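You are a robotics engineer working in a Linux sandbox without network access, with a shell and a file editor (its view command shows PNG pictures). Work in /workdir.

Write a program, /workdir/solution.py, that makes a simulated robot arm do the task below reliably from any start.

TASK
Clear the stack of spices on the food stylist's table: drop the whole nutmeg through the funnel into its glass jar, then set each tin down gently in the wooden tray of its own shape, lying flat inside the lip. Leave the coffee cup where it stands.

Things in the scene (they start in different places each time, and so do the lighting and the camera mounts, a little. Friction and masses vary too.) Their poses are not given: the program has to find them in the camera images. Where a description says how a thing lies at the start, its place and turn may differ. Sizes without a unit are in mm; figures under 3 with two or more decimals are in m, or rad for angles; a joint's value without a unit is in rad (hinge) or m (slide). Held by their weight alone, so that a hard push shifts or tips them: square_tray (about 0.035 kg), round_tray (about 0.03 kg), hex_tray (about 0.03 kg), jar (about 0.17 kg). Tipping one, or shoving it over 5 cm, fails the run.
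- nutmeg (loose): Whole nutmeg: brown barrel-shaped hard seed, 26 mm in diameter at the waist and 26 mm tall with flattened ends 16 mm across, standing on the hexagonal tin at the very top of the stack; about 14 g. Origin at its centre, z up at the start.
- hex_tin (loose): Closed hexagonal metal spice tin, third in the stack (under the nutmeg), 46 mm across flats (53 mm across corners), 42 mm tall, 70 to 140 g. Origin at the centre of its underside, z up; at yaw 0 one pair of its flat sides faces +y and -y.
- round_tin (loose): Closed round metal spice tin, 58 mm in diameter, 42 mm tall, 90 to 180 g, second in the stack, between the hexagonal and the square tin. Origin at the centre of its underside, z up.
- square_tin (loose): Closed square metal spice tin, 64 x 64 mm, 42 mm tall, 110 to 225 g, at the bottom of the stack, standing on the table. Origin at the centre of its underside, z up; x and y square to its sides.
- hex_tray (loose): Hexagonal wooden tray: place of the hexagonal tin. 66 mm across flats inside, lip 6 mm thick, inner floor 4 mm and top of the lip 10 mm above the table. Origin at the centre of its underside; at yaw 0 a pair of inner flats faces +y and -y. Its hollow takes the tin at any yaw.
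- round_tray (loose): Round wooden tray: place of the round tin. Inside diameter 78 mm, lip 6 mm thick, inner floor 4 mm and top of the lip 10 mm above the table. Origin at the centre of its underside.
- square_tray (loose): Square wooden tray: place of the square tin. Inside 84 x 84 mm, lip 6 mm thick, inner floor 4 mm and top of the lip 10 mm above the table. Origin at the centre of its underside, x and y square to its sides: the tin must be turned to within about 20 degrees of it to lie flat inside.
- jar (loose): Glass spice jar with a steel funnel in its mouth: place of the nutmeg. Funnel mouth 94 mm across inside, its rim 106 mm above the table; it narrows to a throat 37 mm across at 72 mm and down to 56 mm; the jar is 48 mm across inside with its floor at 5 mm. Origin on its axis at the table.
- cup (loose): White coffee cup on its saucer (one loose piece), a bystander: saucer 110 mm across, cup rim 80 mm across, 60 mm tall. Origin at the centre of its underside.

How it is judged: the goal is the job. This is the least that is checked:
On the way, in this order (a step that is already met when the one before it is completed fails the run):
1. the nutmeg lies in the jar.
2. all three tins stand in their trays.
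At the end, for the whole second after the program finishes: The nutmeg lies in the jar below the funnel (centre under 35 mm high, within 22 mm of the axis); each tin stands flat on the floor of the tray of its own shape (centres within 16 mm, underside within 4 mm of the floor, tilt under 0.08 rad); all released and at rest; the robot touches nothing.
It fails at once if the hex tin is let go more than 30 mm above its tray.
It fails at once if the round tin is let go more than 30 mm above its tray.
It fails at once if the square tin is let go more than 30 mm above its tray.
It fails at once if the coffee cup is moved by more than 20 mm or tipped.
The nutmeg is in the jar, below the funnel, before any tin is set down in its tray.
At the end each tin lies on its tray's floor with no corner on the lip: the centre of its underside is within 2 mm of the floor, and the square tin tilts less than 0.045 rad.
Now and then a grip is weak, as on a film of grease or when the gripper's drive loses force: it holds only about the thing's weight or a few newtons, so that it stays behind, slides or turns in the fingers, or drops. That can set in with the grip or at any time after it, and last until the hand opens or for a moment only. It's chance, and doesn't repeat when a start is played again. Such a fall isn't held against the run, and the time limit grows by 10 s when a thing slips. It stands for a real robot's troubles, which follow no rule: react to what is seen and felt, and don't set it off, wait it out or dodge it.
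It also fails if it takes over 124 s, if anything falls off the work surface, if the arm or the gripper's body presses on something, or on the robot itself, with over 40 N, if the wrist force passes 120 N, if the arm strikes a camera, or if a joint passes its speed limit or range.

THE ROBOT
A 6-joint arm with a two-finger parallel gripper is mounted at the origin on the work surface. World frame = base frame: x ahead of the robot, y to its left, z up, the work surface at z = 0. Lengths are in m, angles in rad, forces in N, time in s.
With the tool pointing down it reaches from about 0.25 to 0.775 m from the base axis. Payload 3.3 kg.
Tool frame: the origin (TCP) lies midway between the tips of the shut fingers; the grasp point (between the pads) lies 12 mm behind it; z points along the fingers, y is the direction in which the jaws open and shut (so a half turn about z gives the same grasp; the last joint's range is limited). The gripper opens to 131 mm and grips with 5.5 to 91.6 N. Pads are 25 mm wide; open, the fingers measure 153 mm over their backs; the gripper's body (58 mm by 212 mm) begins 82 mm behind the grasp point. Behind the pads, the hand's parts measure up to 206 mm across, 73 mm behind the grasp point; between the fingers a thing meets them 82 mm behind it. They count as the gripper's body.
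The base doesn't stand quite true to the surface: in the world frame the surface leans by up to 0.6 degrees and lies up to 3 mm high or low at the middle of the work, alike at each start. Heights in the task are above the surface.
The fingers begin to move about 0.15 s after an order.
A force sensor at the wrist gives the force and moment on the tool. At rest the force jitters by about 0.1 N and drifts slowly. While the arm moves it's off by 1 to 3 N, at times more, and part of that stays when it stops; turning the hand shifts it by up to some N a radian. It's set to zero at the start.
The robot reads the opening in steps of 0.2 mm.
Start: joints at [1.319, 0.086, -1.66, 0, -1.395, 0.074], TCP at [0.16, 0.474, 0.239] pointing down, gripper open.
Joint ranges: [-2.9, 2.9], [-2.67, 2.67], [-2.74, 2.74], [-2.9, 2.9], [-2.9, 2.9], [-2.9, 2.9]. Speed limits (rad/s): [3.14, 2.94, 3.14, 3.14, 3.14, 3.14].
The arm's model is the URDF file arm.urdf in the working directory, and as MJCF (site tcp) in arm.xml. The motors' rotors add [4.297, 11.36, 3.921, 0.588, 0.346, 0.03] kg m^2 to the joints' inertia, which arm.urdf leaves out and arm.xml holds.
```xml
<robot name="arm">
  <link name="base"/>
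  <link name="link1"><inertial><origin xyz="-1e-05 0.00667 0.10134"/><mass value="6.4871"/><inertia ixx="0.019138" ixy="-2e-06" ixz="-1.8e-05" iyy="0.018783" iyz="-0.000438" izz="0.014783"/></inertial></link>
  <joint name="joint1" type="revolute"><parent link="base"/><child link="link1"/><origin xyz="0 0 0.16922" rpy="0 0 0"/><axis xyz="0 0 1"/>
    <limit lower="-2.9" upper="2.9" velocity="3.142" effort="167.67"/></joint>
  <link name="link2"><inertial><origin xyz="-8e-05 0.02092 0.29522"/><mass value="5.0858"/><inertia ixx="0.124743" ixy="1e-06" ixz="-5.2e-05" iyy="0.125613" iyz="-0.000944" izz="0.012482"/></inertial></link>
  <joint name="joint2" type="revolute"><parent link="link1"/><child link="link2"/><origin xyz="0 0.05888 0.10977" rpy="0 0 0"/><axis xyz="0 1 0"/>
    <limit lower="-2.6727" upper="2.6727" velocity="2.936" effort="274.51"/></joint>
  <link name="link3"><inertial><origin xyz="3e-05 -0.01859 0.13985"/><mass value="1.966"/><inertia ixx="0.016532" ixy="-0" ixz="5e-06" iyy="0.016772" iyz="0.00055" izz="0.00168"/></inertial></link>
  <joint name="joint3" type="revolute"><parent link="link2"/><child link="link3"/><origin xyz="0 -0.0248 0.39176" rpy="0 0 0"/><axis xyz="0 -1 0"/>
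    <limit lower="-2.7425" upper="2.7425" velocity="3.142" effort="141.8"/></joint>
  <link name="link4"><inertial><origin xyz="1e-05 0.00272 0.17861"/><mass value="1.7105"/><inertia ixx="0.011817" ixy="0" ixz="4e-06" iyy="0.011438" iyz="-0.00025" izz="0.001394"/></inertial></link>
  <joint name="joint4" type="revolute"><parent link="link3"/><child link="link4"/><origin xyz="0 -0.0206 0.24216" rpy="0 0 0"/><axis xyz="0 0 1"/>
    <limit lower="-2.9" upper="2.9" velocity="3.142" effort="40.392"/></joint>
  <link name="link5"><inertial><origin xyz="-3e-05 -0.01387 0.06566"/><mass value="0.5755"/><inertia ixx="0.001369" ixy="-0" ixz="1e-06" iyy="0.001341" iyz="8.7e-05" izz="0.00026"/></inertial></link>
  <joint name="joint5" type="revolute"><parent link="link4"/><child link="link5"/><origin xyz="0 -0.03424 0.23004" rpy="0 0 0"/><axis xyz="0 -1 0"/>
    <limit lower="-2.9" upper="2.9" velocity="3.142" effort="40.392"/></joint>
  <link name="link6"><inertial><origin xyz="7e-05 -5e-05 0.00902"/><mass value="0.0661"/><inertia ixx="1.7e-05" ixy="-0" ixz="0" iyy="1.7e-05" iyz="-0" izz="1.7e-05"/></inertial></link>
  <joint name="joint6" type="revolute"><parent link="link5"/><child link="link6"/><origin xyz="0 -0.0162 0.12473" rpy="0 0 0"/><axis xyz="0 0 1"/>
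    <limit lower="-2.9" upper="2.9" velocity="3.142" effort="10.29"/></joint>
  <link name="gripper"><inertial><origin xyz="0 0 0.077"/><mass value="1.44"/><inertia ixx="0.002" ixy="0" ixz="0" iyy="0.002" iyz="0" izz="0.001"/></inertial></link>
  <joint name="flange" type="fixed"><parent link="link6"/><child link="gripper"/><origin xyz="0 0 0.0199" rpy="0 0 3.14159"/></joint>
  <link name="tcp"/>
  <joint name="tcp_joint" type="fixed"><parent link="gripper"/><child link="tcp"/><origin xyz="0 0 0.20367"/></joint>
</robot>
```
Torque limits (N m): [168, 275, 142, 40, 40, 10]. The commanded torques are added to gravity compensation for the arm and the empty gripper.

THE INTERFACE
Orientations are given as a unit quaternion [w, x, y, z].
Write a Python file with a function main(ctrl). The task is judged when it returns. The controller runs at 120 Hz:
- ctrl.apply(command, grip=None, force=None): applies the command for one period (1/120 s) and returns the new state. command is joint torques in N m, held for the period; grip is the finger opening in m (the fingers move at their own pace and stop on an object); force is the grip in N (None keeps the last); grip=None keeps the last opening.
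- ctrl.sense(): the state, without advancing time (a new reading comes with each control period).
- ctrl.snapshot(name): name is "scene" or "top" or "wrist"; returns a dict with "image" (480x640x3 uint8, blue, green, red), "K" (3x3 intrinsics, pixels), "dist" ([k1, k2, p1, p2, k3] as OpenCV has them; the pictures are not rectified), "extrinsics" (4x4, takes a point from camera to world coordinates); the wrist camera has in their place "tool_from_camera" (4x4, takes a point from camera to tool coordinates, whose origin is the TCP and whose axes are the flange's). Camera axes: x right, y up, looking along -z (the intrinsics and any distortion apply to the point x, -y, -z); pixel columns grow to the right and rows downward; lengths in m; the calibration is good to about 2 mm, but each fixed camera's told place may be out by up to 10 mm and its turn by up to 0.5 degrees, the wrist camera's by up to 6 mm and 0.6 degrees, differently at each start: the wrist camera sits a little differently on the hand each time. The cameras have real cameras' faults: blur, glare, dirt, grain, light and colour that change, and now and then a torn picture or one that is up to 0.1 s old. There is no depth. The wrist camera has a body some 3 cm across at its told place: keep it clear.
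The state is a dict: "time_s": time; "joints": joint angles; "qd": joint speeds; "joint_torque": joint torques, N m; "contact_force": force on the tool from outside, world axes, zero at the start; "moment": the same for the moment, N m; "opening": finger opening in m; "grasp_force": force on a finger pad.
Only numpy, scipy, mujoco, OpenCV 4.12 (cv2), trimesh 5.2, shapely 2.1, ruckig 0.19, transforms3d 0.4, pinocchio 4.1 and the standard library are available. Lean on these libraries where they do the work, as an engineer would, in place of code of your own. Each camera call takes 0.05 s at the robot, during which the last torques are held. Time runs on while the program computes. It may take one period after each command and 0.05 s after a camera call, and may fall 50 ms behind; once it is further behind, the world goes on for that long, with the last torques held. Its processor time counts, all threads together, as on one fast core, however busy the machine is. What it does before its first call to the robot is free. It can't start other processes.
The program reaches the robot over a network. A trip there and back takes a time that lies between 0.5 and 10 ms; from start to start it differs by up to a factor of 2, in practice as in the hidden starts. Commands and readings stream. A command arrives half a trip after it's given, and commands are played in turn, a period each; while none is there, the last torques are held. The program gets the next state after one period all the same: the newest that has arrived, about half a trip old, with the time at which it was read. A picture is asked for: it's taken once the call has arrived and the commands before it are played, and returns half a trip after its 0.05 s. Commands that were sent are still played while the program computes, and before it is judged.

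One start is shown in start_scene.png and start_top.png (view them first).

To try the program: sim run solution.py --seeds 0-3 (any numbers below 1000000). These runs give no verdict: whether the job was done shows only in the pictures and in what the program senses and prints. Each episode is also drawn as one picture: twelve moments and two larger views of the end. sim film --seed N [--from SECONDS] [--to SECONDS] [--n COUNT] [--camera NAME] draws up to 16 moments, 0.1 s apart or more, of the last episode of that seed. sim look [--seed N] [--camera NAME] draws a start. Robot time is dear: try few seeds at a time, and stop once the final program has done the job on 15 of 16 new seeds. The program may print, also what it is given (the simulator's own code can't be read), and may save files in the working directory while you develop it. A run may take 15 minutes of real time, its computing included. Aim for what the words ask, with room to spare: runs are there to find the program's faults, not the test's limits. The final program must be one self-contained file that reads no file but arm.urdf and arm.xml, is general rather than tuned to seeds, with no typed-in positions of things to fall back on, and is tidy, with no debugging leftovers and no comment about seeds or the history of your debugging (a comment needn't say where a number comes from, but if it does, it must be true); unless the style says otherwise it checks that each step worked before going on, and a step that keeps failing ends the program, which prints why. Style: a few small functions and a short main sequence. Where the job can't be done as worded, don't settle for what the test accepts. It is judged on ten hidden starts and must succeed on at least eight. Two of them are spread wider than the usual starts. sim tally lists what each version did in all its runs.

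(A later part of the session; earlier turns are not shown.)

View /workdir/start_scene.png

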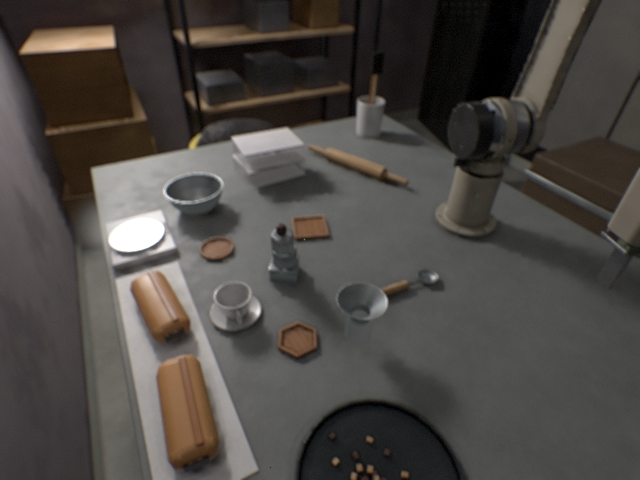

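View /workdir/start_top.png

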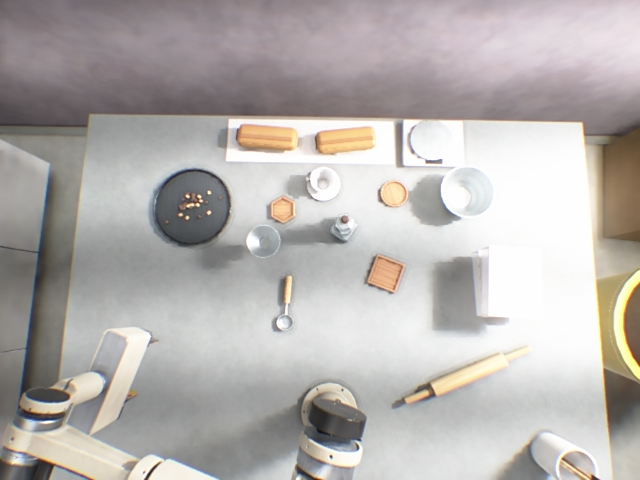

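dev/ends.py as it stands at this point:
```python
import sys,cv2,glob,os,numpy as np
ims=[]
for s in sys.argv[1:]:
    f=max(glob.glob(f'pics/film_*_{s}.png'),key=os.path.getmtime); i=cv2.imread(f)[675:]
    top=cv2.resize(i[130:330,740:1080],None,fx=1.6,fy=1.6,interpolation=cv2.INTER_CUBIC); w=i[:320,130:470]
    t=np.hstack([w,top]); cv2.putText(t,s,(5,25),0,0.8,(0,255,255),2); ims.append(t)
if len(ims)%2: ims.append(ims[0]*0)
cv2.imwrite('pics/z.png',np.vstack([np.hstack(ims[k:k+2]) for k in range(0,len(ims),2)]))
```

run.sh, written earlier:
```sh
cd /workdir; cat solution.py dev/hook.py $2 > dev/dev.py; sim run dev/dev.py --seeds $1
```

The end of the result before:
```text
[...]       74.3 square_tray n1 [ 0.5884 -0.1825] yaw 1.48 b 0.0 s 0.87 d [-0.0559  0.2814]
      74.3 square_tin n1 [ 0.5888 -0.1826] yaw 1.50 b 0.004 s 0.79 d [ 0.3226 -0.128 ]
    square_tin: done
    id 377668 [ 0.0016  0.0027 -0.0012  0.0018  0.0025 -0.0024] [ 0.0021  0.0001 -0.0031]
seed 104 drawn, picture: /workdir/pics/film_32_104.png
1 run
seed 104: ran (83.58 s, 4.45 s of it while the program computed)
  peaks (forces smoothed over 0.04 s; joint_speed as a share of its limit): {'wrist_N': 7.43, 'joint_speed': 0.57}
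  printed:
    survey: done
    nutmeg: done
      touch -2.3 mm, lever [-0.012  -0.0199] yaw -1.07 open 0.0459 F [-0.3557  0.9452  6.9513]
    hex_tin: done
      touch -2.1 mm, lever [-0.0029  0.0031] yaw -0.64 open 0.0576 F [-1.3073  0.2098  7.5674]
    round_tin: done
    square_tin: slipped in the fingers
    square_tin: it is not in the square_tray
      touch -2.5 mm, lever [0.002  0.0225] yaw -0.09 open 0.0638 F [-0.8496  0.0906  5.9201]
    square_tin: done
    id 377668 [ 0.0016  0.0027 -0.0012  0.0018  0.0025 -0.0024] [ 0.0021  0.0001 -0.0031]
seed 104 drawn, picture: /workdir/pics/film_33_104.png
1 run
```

```bash
cd /workdir; cat > dev/force.py <<'E'

# ---- test of the touch fallback: first set-down of the hex tin with the hand over the box
_cy=choose_yaw; _once=[1]
def choose_yaw(cell,name,spot,edges,current):
    if name=='hex_tin' and spot.base==TRAY_FLOOR and _once: _once.pop(); return -0.02
    return _cy(cell,name,spot,edges,current)
E
bash dev/run.sh 104 dev/force.py | grep -v ' n[12] '; awk 'length>110{print FNR": "length}' solution.py; sed -n '/^def inspect/,$p' solution.py
```

```text
seed 104: ran (81.05 s, 5.13 s of it while the program computed)
  peaks (forces smoothed over 0.04 s; joint_speed as a share of its limit): {'wrist_N': 9.16, 'joint_speed': 0.57}
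  printed:
    survey: done
    nutmeg: done
      touch 6.7 mm, lever [ 0.0107 -0.1117] yaw -0.02 open 0.0459 F [-0.3593  2.7784  8.7368]
    hex_tin: the gripper's body came down on something
      touch -2.4 mm, lever [-0.0139  0.0186] yaw 1.03 open 0.0459 F [-0.9532  0.6114  7.0361]
    hex_tin: done
      touch -2.1 mm, lever [-0.0054  0.0027] yaw 0.67 open 0.0576 F [-0.9978 -0.0329  7.1119]
    round_tin: done
      touch -2.3 mm, lever [-0.0271 -0.0089] yaw -1.66 open 0.0640 F [-0.0019  1.11    4.0956]
    square_tin: done
    id 377668 [ 0.0016  0.0027 -0.0012  0.0018  0.0025 -0.0024] [ 0.0021  0.0001 -0.0031]
seed 104 drawn, picture: /workdir/pics/film_34_104.png
1 run
def inspect(arm, cell, name, guess):
    """Find a thing near guess in two close views, whose parallax confirms its height."""
    views = [look_at(arm, guess.xy), look_at(arm, guess.xy, back=0.0)]
    thing = cell.find(name, views, guess.xy, 0.03, [guess.base])
    if thing:
        cell.things[name] = thing
        cell.note_surroundings(name, views[0])
    return thing


def search(arm, cell, name):
    """Sweep the table for a lost thing and confirm the best candidates from close by."""
    bases = [base for base in STACK_BASE.values() if base <= STACK_BASE[name]]
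    avoid = [thing.xy for other, thing in cell.things.items()
             if other in ("jar", "cup") or thing.base == TRAY_FLOOR]
    views = sweep(arm)
    for _ in range(3):
        rough = cell.scan(name, views, *WORK_AREA, bases, avoid)
        thing = inspect(arm, cell, name, rough)
        if thing:
            return thing
        avoid.append(rough.xy)
    raise StepFailed(f"cannot find the {name}, or it is not standing upright")


def locate(arm, cell, name):
    """Look closely where the thing was last seen; failing that, search the table."""
    last = cell.things.pop(name, None)
    return (last and inspect(arm, cell, name, last)) or search(arm, cell, name)


def view_place(arm, cell, name):
    """Measure the jar or a tray afresh from straight above; a fall may have shifted it."""
    view = look_at(arm, cell.things[name].xy)
    cell.things[name] = require(cell.find(name, [view], cell.things[name].xy, 0.08), name)
    cell.note_surroundings(name, view)
    return view, cell.things[name]


def tip_height(name):
    """How far above a thing's underside the fingertips grip it."""
    return 0.007 if name == "nutmeg" else 0.014


def pick(arm, cell, name):
    """Grip a thing across its flats and check its width."""
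    thing, width = locate(arm, cell, name), 2 * SHAPES[name].radius
    if not REACH[0] < np.linalg.norm(thing.xy) < REACH[1]:
        raise StepFailed("it is out of reach")
    yaw = choose_yaw(cell, name, thing, cell.surroundings[name], arm.pose[3])
    arm.grip = width + 0.024
    travel(arm, [*thing.xy, TRAVEL_HEIGHT, yaw, 0])
    arm.move_z(cell.z(thing.xy, thing.base + tip_height(name)), 0.25)
    arm.set_fingers(0.0)
    if abs(arm.gripped - width) > 0.009:
        del cell.things[name]
        reason = f"the fingers shut to {arm.gripped:.3f} m, not {width:.3f} m"
        arm.set_fingers(max(arm.gripped, width) + 0.016)
        raise StepFailed(reason)


def carry(arm, cell, name, margin):
    """Take the held thing to above its place, margin above whatever it passes."""
    place = cell.things[PLACE_OF[name]]
    points, heights = plan_carry(cell, name, arm.pose[:2], place.xy)
    z = [cell.z(xy, height + margin + tip_height(name)) for xy, height in zip(points, heights)]
    goal = replace(place, base=SHAPES["jar"].height if name == "nutmeg" else TRAY_FLOOR)
    yaw = choose_yaw(cell, name, goal, cell.surroundings[PLACE_OF[name]], arm.pose[3])
    yaws = np.linspace(arm.pose[3], yaw, len(z))
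    arm.move_z(z[0], 0.2)
    arm.follow(np.c_[points, z, yaws, np.zeros(len(z))], 0.3)


def release(arm, cell, name):
    """Let go of the nutmeg in the funnel's mouth, of a tin once it stands on its tray."""
    place = cell.things[PLACE_OF[name]]
    if name == "nutmeg":
        arm.move_z(cell.z(place.xy, SHAPES["jar"].height - 0.008), 0.2)
    else:
        floor = cell.z(place.xy, TRAY_FLOOR + tip_height(name))
        arm.move_z(floor + 0.033, 0.2)   # room for a tin that has slid down to the fingertips
        support = arm.touch_down(floor)
        if arm.pose[2] > floor + 0.004 and np.linalg.norm(support) > 0.07:
            cell.add_obstacle(place.xy + support)
            raise StepFailed("the gripper's body came down on something")
    arm.set_fingers(2 * SHAPES[name].radius + 0.016)
    cell.things[name] = replace(place, base=TRAY_FLOOR)


def play_used(shape, tin, tray):
    """How far a tin's outline is shifted towards its tray's lip."""
    if not shape.sides:
        return np.linalg.norm(tin.xy - tray.xy)
    flats = tray.yaw + np.linspace(0, 2 * np.pi, shape.sides, endpoint=False)
    twist = abs(wrap(tin.yaw - tray.yaw, 2 * np.pi / shape.sides))
    return np.max((tin.xy - tray.xy) @ unit(flats)) + shape.radius * np.tan(np.pi / shape.sides) * twist


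def verify(arm, cell, name):
    """Look down the funnel for the nutmeg, or check that the tin lies inside its tray's lip."""
    view, place = view_place(arm, cell, PLACE_OF[name])
    half, floor = (0.012, JAR_FLOOR) if name == "nutmeg" else (0.04, TRAY_FLOOR)
    thing = cell.find(name, [view], place.xy, half, [floor])
    if thing is None:
        raise StepFailed(f"it is not in the {PLACE_OF[name]}")
    cell.things[name] = thing
    # Under half of the real play, since a tin on the lip leans inward and so looks better centred.
    if name != "nutmeg" and play_used(SHAPES[name], thing, place) > 0.0045:
        raise StepFailed("it is not clear of the tray's lip")


def back_off(arm, cell, name):
    """After a slip, get clear of what fell and feel whether the fingers still hold it."""
    arm.gripped = 0.0
    arm.move_z(arm.pose[2] + 0.025, 0.2)
    arm.set_fingers(0.0)
    if arm.holding():
        raise StepFailed("it is still in the fingers")
    if np.linalg.norm(arm.pose[:2] - cell.things[name].xy) > 0.02:
        del cell.things[name]   # it did not fall back to where it stood


def transfer(arm, cell, name):
    """Take one thing to its place; if it is still in hand from a failed try, carry it higher."""
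    margin = 2 * CARRY_MARGIN if arm.holding() else CARRY_MARGIN
    if not arm.holding():
        view_place(arm, cell, PLACE_OF[name])
        pick(arm, cell, name)
    try:
        carry(arm, cell, name, margin)
        release(arm, cell, name)
    except Slipped as reason:
        print(f"{name}: {reason}")
        back_off(arm, cell, name)
    verify(arm, cell, name)


def attempt(title, step, *args):
    for _ in range(ATTEMPTS):
        try:
            step(*args)
            print(f"{title}: done")
            return
        except StepFailed as reason:
            print(f"{title}: {reason}")
    raise StepFailed(f"{title} failed {ATTEMPTS} times")


def main(ctrl):
    arm, cell = Arm(ctrl), Cell()
    try:
        attempt("survey", survey, arm, cell, arm.pose)
        for name in PLACE_OF:
            attempt(name, transfer, arm, cell, name)
    except StepFailed as reason:
        print(f"Giving up: {reason}")
    arm.hold(0.3)
```

```bash
cd /workdir; python3 - <<'E'
s=open('solution.py').read()
a=s.index('def release'); b=s.index('def play_used')
s=s[:a]+'''def drop_in(arm, cell, name):
    """Let go of the nutmeg just inside the funnel's mouth."""
    arm.move_z(cell.z(cell.things["jar"].xy, SHAPES["jar"].height - 0.008), 0.2)
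    arm.set_fingers(2 * SHAPES[name].radius + 0.016)
    del cell.things[name]   # never to be reached for inside the funnel


def set_down(arm, cell, name):
    """Lower a tin until it stands on its tray, then let go."""
    tray = cell.things[PLACE_OF[name]]
    floor = cell.z(tray.xy, TRAY_FLOOR + tip_height(name))
    arm.move_z(floor + 0.033, 0.2)   # room for a tin that has slid down to the fingertips
    support = arm.touch_down(floor)
    if arm.pose[2] > floor + 0.004 and np.linalg.norm(support) > 0.07:
        cell.add_obstacle(tray.xy + support)
        raise StepFailed("the gripper's body came down on something")
    arm.set_fingers(2 * SHAPES[name].radius + 0.016)
    cell.things[name] = replace(tray, base=TRAY_FLOOR)


'''+s[b:]
s=s.replace('''    if not arm.holding():
        view_place''','''    release = drop_in if name == "nutmeg" else set_down
    if not arm.holding():
        view_place''')
open('solution.py','w').write(s)
E
md5sum solution.py; sim run solution.py --seeds 200-207 | grep -v drawn; python3 dev/ends.py 200 201 202 203 204 205 206 207
```

View /workdir/pics/z.png

```text
1b0bd7db53f97c775a94f0ff6394ac17  solution.py
seed 200: ran (65.21 s, 4.81 s of it while the program computed)
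  peaks (forces smoothed over 0.04 s; joint_speed as a share of its limit): {'wrist_N': 9.31, 'joint_speed': 0.57}
  printed:
    survey: done
    nutmeg: done
    hex_tin: done
    round_tin: done
    square_tin: done
seed 201: ran (65.89 s, 4.22 s of it while the program computed)
  peaks (forces smoothed over 0.04 s; joint_speed as a share of its limit): {'wrist_N': 10.52, 'joint_speed': 0.6}
  printed:
    survey: done
    nutmeg: done
    hex_tin: done
    round_tin: done
    square_tin: done
seed 202: ran (65.53 s, 6.51 s of it while the program computed)
  peaks (forces smoothed over 0.04 s; joint_speed as a share of its limit): {'wrist_N': 8.28, 'joint_speed': 0.57}
  printed:
    survey: done
    nutmeg: done
    hex_tin: done
    round_tin: done
    square_tin: done
seed 203: ran (66.45 s, 4.87 s of it while the program computed)
  peaks (forces smoothed over 0.04 s; joint_speed as a share of its limit): {'wrist_N': 11.06, 'joint_speed': 0.58}
  printed:
    survey: done
    nutmeg: done
    hex_tin: done
    round_tin: done
    square_tin: done
seed 204: ran (62.54 s, 4.77 s of it while the program computed)
  peaks (forces smoothed over 0.04 s; joint_speed as a share of its limit): {'wrist_N': 12.05, 'joint_speed': 0.58}
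  printed:
    survey: done
    nutmeg: done
    hex_tin: done
    round_tin: done
    square_tin: done
seed 205: ran (67.61 s, 5.1 s of it while the program computed)
  peaks (forces smoothed over 0.04 s; joint_speed as a share of its limit): {'wrist_N': 6.89, 'joint_speed': 0.58}
  printed:
    survey: done
    nutmeg: done
    hex_tin: done
    round_tin: done
    square_tin: done
seed 206: ran (87.1 s, 5.25 s of it while the program computed)
  peaks (forces smoothed over 0.04 s; joint_speed as a share of its limit): {'wrist_N': 9.28, 'joint_speed': 0.57}
  printed:
    survey: done
    nutmeg: done
    hex_tin: slipped in the fingers
    hex_tin: it is not in the hex_tray
    hex_tin: done
    round_tin: done
    square_tin: done
seed 207: ran (68.43 s, 5.4 s of it while the program computed)
  peaks (forces smoothed over 0.04 s; joint_speed as a share of its limit): {'wrist_N': 9.56, 'joint_speed': 0.57}
  printed:
    survey: done
    nutmeg: done
    hex_tin: done
    round_tin: done
    square_tin: done
8 run
```

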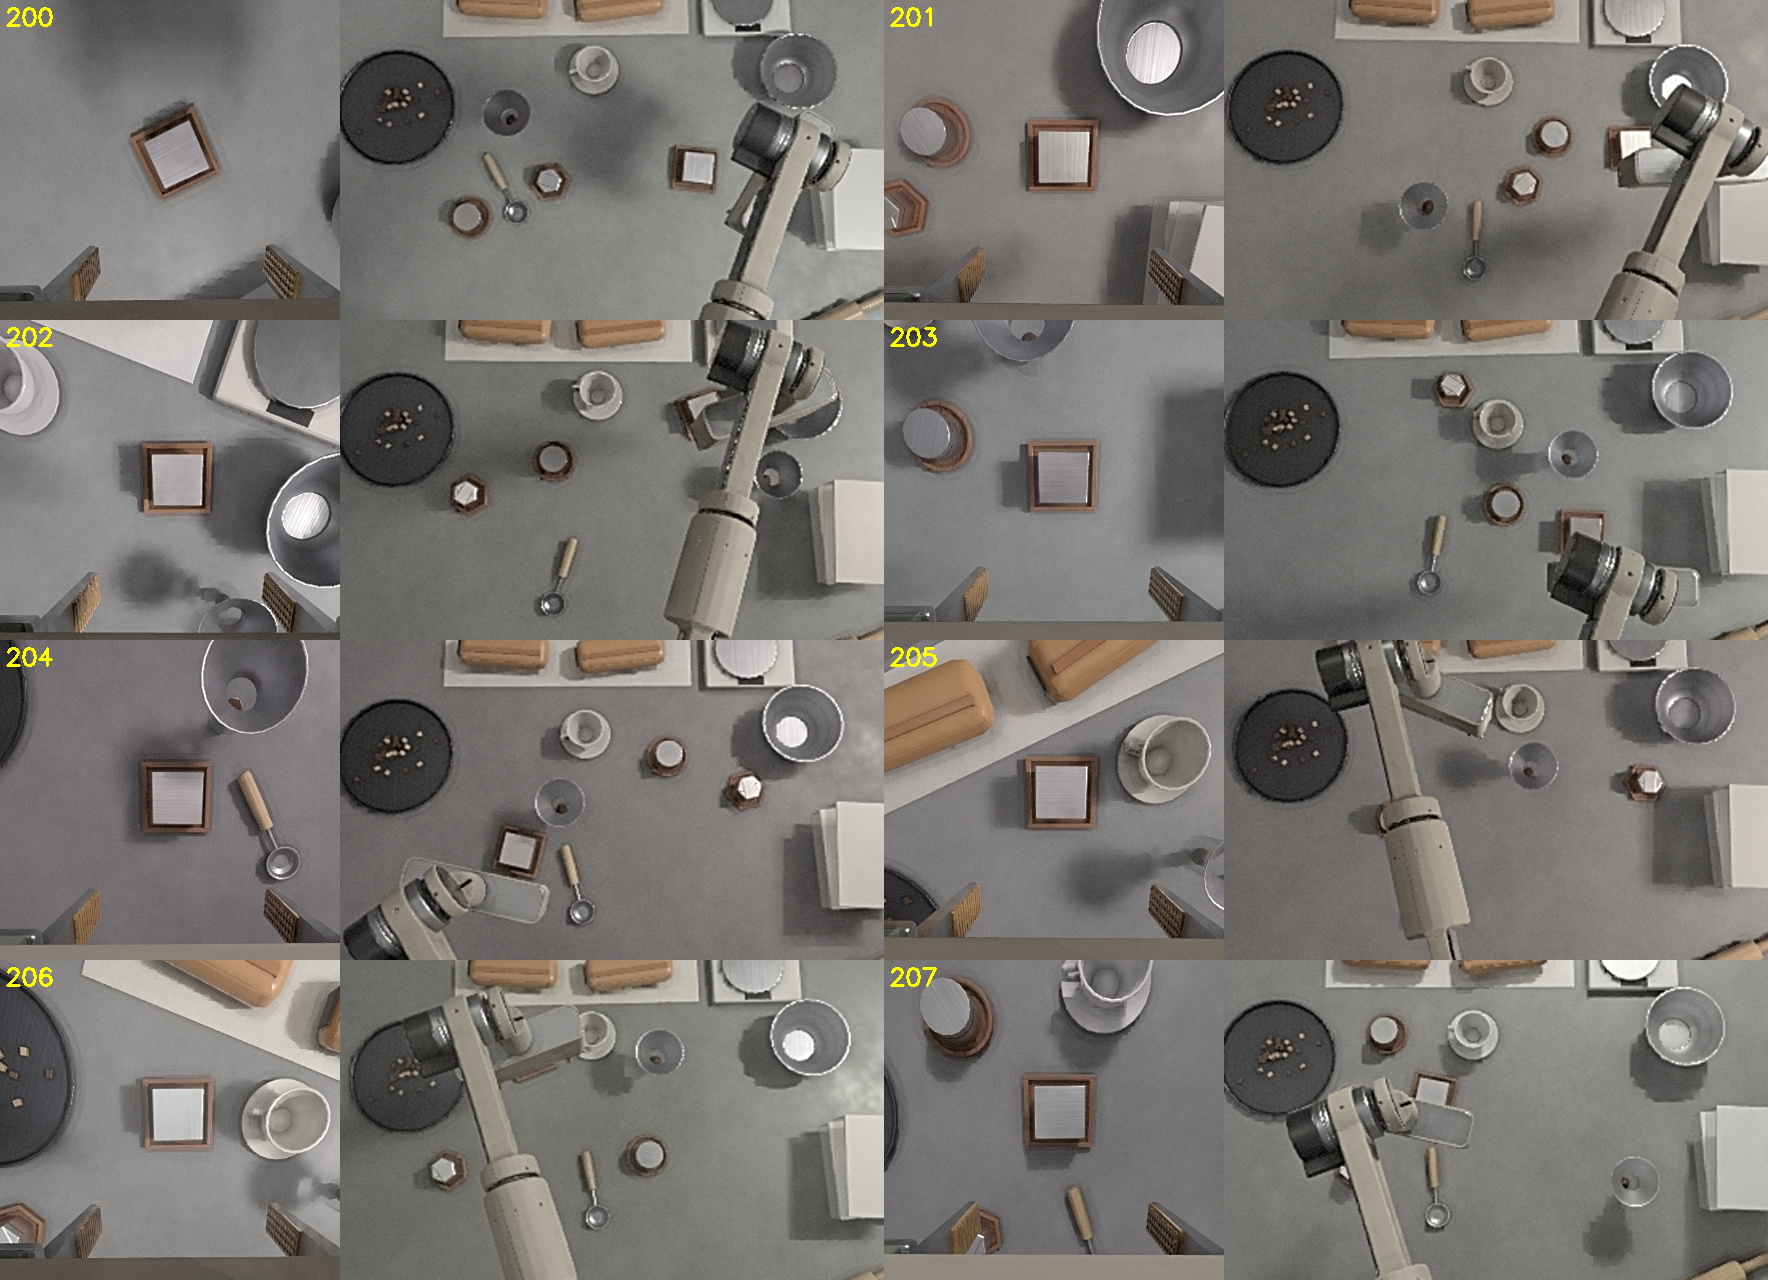

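```bash
cd /workdir; md5sum solution.py; sim film --seed 206 --from 26 --to 36 --n 16 --camera wrist; sim run solution.py --seeds 208-215 | grep -v drawn; python3 dev/ends.py 208 209 210 211 212 213 214 215
python3 -c "
import cv2,glob,os,numpy as np
t=[cv2.resize(cv2.imread(max(glob.glob(f'pics/film_*_{s}.png'),key=os.path.getmtime))[450:675,600:1200],None,fx=2.2,fy=2.2,interpolation=cv2.INTER_CUBIC) for s in (205,207)]
cv2.imwrite('pics/z2.png',np.vstack(t))"; cp $(ls -t pics/part_*_206.png | head -1) pics/z3.png
```

View /workdir/pics/z.png

View /workdir/pics/z2.png

View /workdir/pics/z3.png

```text
1b0bd7db53f97c775a94f0ff6394ac17  solution.py
picture: /workdir/pics/part_5_206.png
seed 208: ran (71.61 s, 5.08 s of it while the program computed)
  peaks (forces smoothed over 0.04 s; joint_speed as a share of its limit): {'wrist_N': 9.47, 'joint_speed': 0.57}
  printed:
    survey: done
    nutmeg: done
    hex_tin: done
    round_tin: done
    square_tin: done
seed 209: ran (67.19 s, 5.45 s of it while the program computed)
  peaks (forces smoothed over 0.04 s; joint_speed as a share of its limit): {'wrist_N': 9.24, 'joint_speed': 0.58}
  printed:
    survey: done
    nutmeg: done
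    hex_tin: done
    round_tin: done
    square_tin: done
seed 210: ran (72.1 s, 6.44 s of it while the program computed)
  peaks (forces smoothed over 0.04 s; joint_speed as a share of its limit): {'wrist_N': 7.79, 'joint_speed': 0.58}
  printed:
    survey: done
    nutmeg: done
    hex_tin: done
    round_tin: done
    square_tin: done
seed 211: ran (66.23 s, 5.72 s of it while the program computed)
  peaks (forces smoothed over 0.04 s; joint_speed as a share of its limit): {'wrist_N': 9.47, 'joint_speed': 0.57}
  printed:
    survey: done
    nutmeg: done
    hex_tin: done
    round_tin: done
    square_tin: done
seed 212: ran (64.7 s, 3.97 s of it while the program computed)
  peaks (forces smoothed over 0.04 s; joint_speed as a share of its limit): {'wrist_N': 10.5, 'joint_speed': 0.58}
  printed:
    survey: done
    nutmeg: done
    hex_tin: done
    round_tin: done
    square_tin: done
seed 213: ran (67.52 s, 4.92 s of it while the program computed)
  peaks (forces smoothed over 0.04 s; joint_speed as a share of its limit): {'wrist_N': 8.97, 'joint_speed': 0.58}
  printed:
    survey: done
    nutmeg: done
    hex_tin: done
    round_tin: done
    square_tin: done
seed 214: ran (71.21 s, 4.78 s of it while the program computed)
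  peaks (forces smoothed over 0.04 s; joint_speed as a share of its limit): {'wrist_N': 5.46, 'joint_speed': 0.58}
  printed:
    survey: done
    nutmeg: done
    hex_tin: done
    round_tin: done
    square_tin: done
seed 215: ran (70.91 s, 4.51 s of it while the program computed)
  peaks (forces smoothed over 0.04 s; joint_speed as a share of its limit): {'wrist_N': 7.95, 'joint_speed': 0.58}
  printed:
    survey: done
    nutmeg: done
    hex_tin: done
    round_tin: done
    square_tin: done
8 run
```

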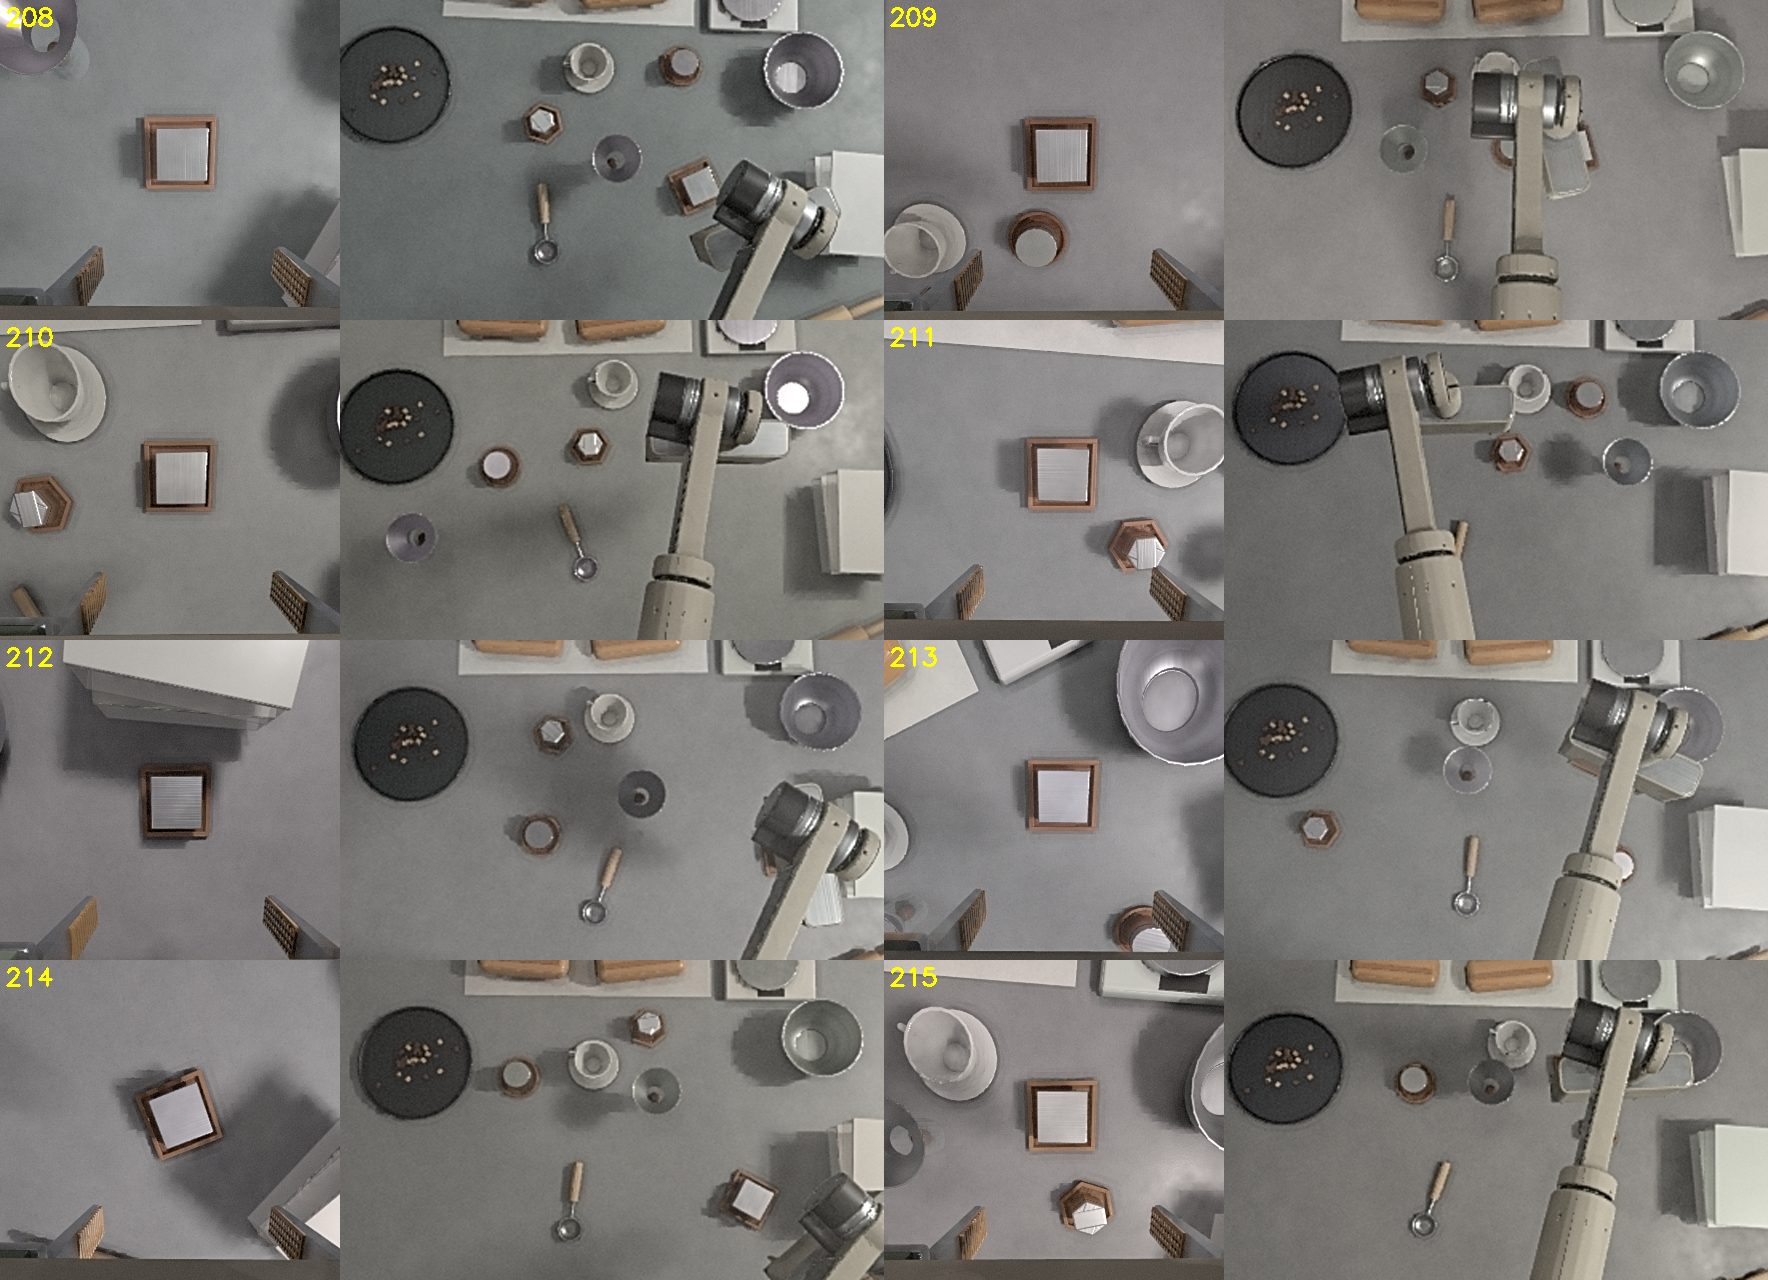

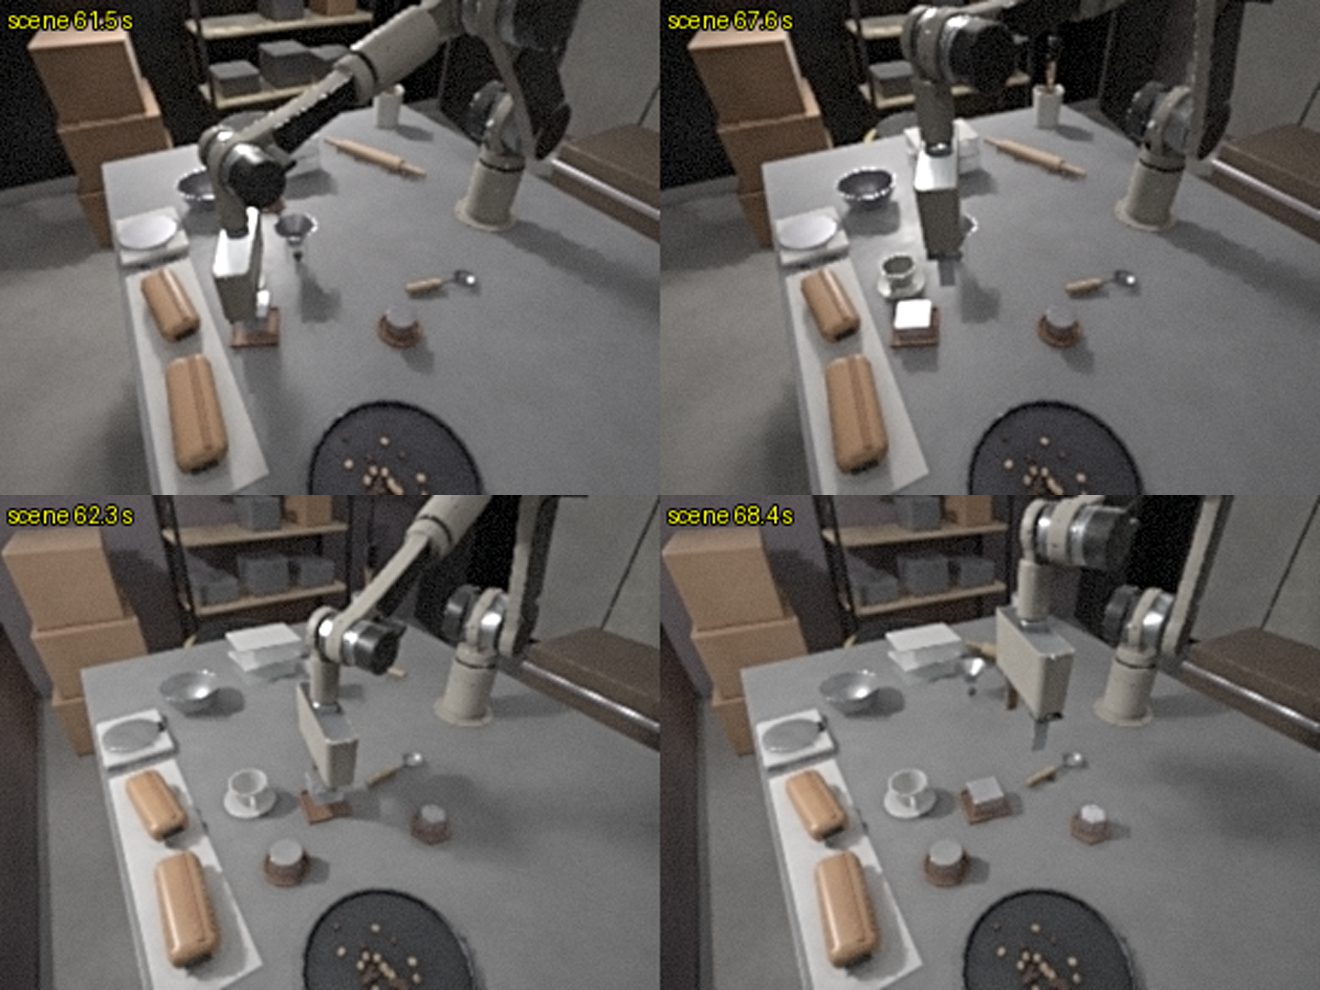

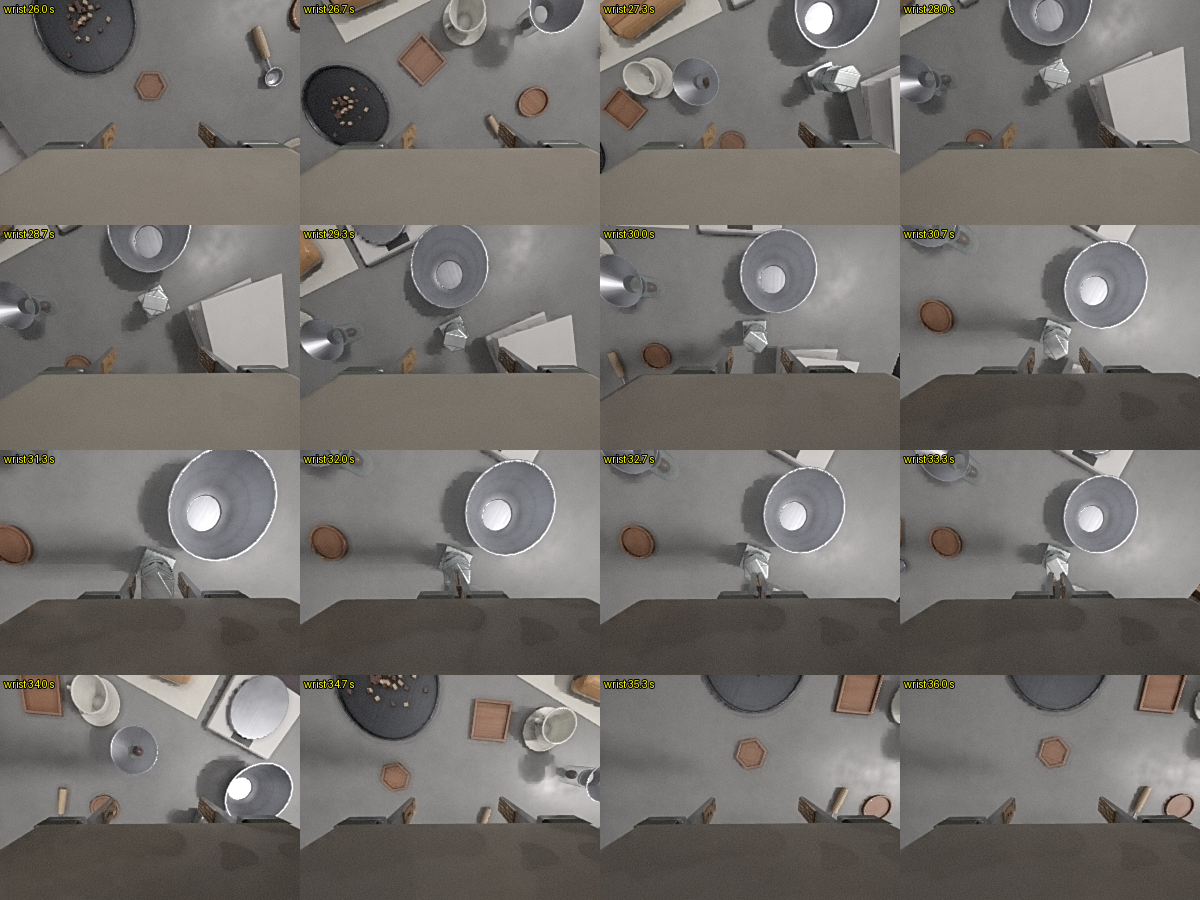

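```bash
cd /workdir; sim tally; md5sum solution.py; wc -l solution.py; grep -nE 'open\(|pickle|imwrite|seed|debug' solution.py
```

```text
versions 1-3: 6 runs
version 4, dev/dev.py: 6 runs, on seeds 3-8; peak wrist force 26 N, highest fall 54 mm
version 5, dev/dev.py: 3 runs, on seeds 3,5,8; peak wrist force 20 N, highest fall 63 mm
version 6, dev/dev.py: 3 runs, on seeds 9-11; peak wrist force 38 N, highest fall 96 mm
version 7, dev/dev.py: 1 runs, on seeds 11; peak wrist force 12 N, highest fall 46 mm
version 8, dev/dev.py: 3 runs, on seeds 12-14; peak wrist force 32 N, highest fall 62 mm
version 9, dev/dev.py: 2 runs, on seeds 12,14; peak wrist force 9 N, highest fall 65 mm
version 10, solution.py: 6 runs, on seeds 100-105; peak wrist force 25 N, highest fall 62 mm
version 11, dev/dev.py: 1 runs, on seeds 104; peak wrist force 24 N, highest fall 72 mm
version 12, dev/dev.py: 1 runs, on seeds 104; peak wrist force 8 N, highest fall 72 mm
version 13, dev/dev.py: 1 runs, on seeds 104; peak wrist force 7 N, highest fall 53 mm
version 14, dev/dev.py: 1 runs, on seeds 104; peak wrist force 9 N, highest fall 72 mm
version 15, solution.py as it stands: 16 runs, on seeds 200-215; peak wrist force 12 N, highest fall 72 mm
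1b0bd7db53f97c775a94f0ff6394ac17  solution.py
730 solution.py
```

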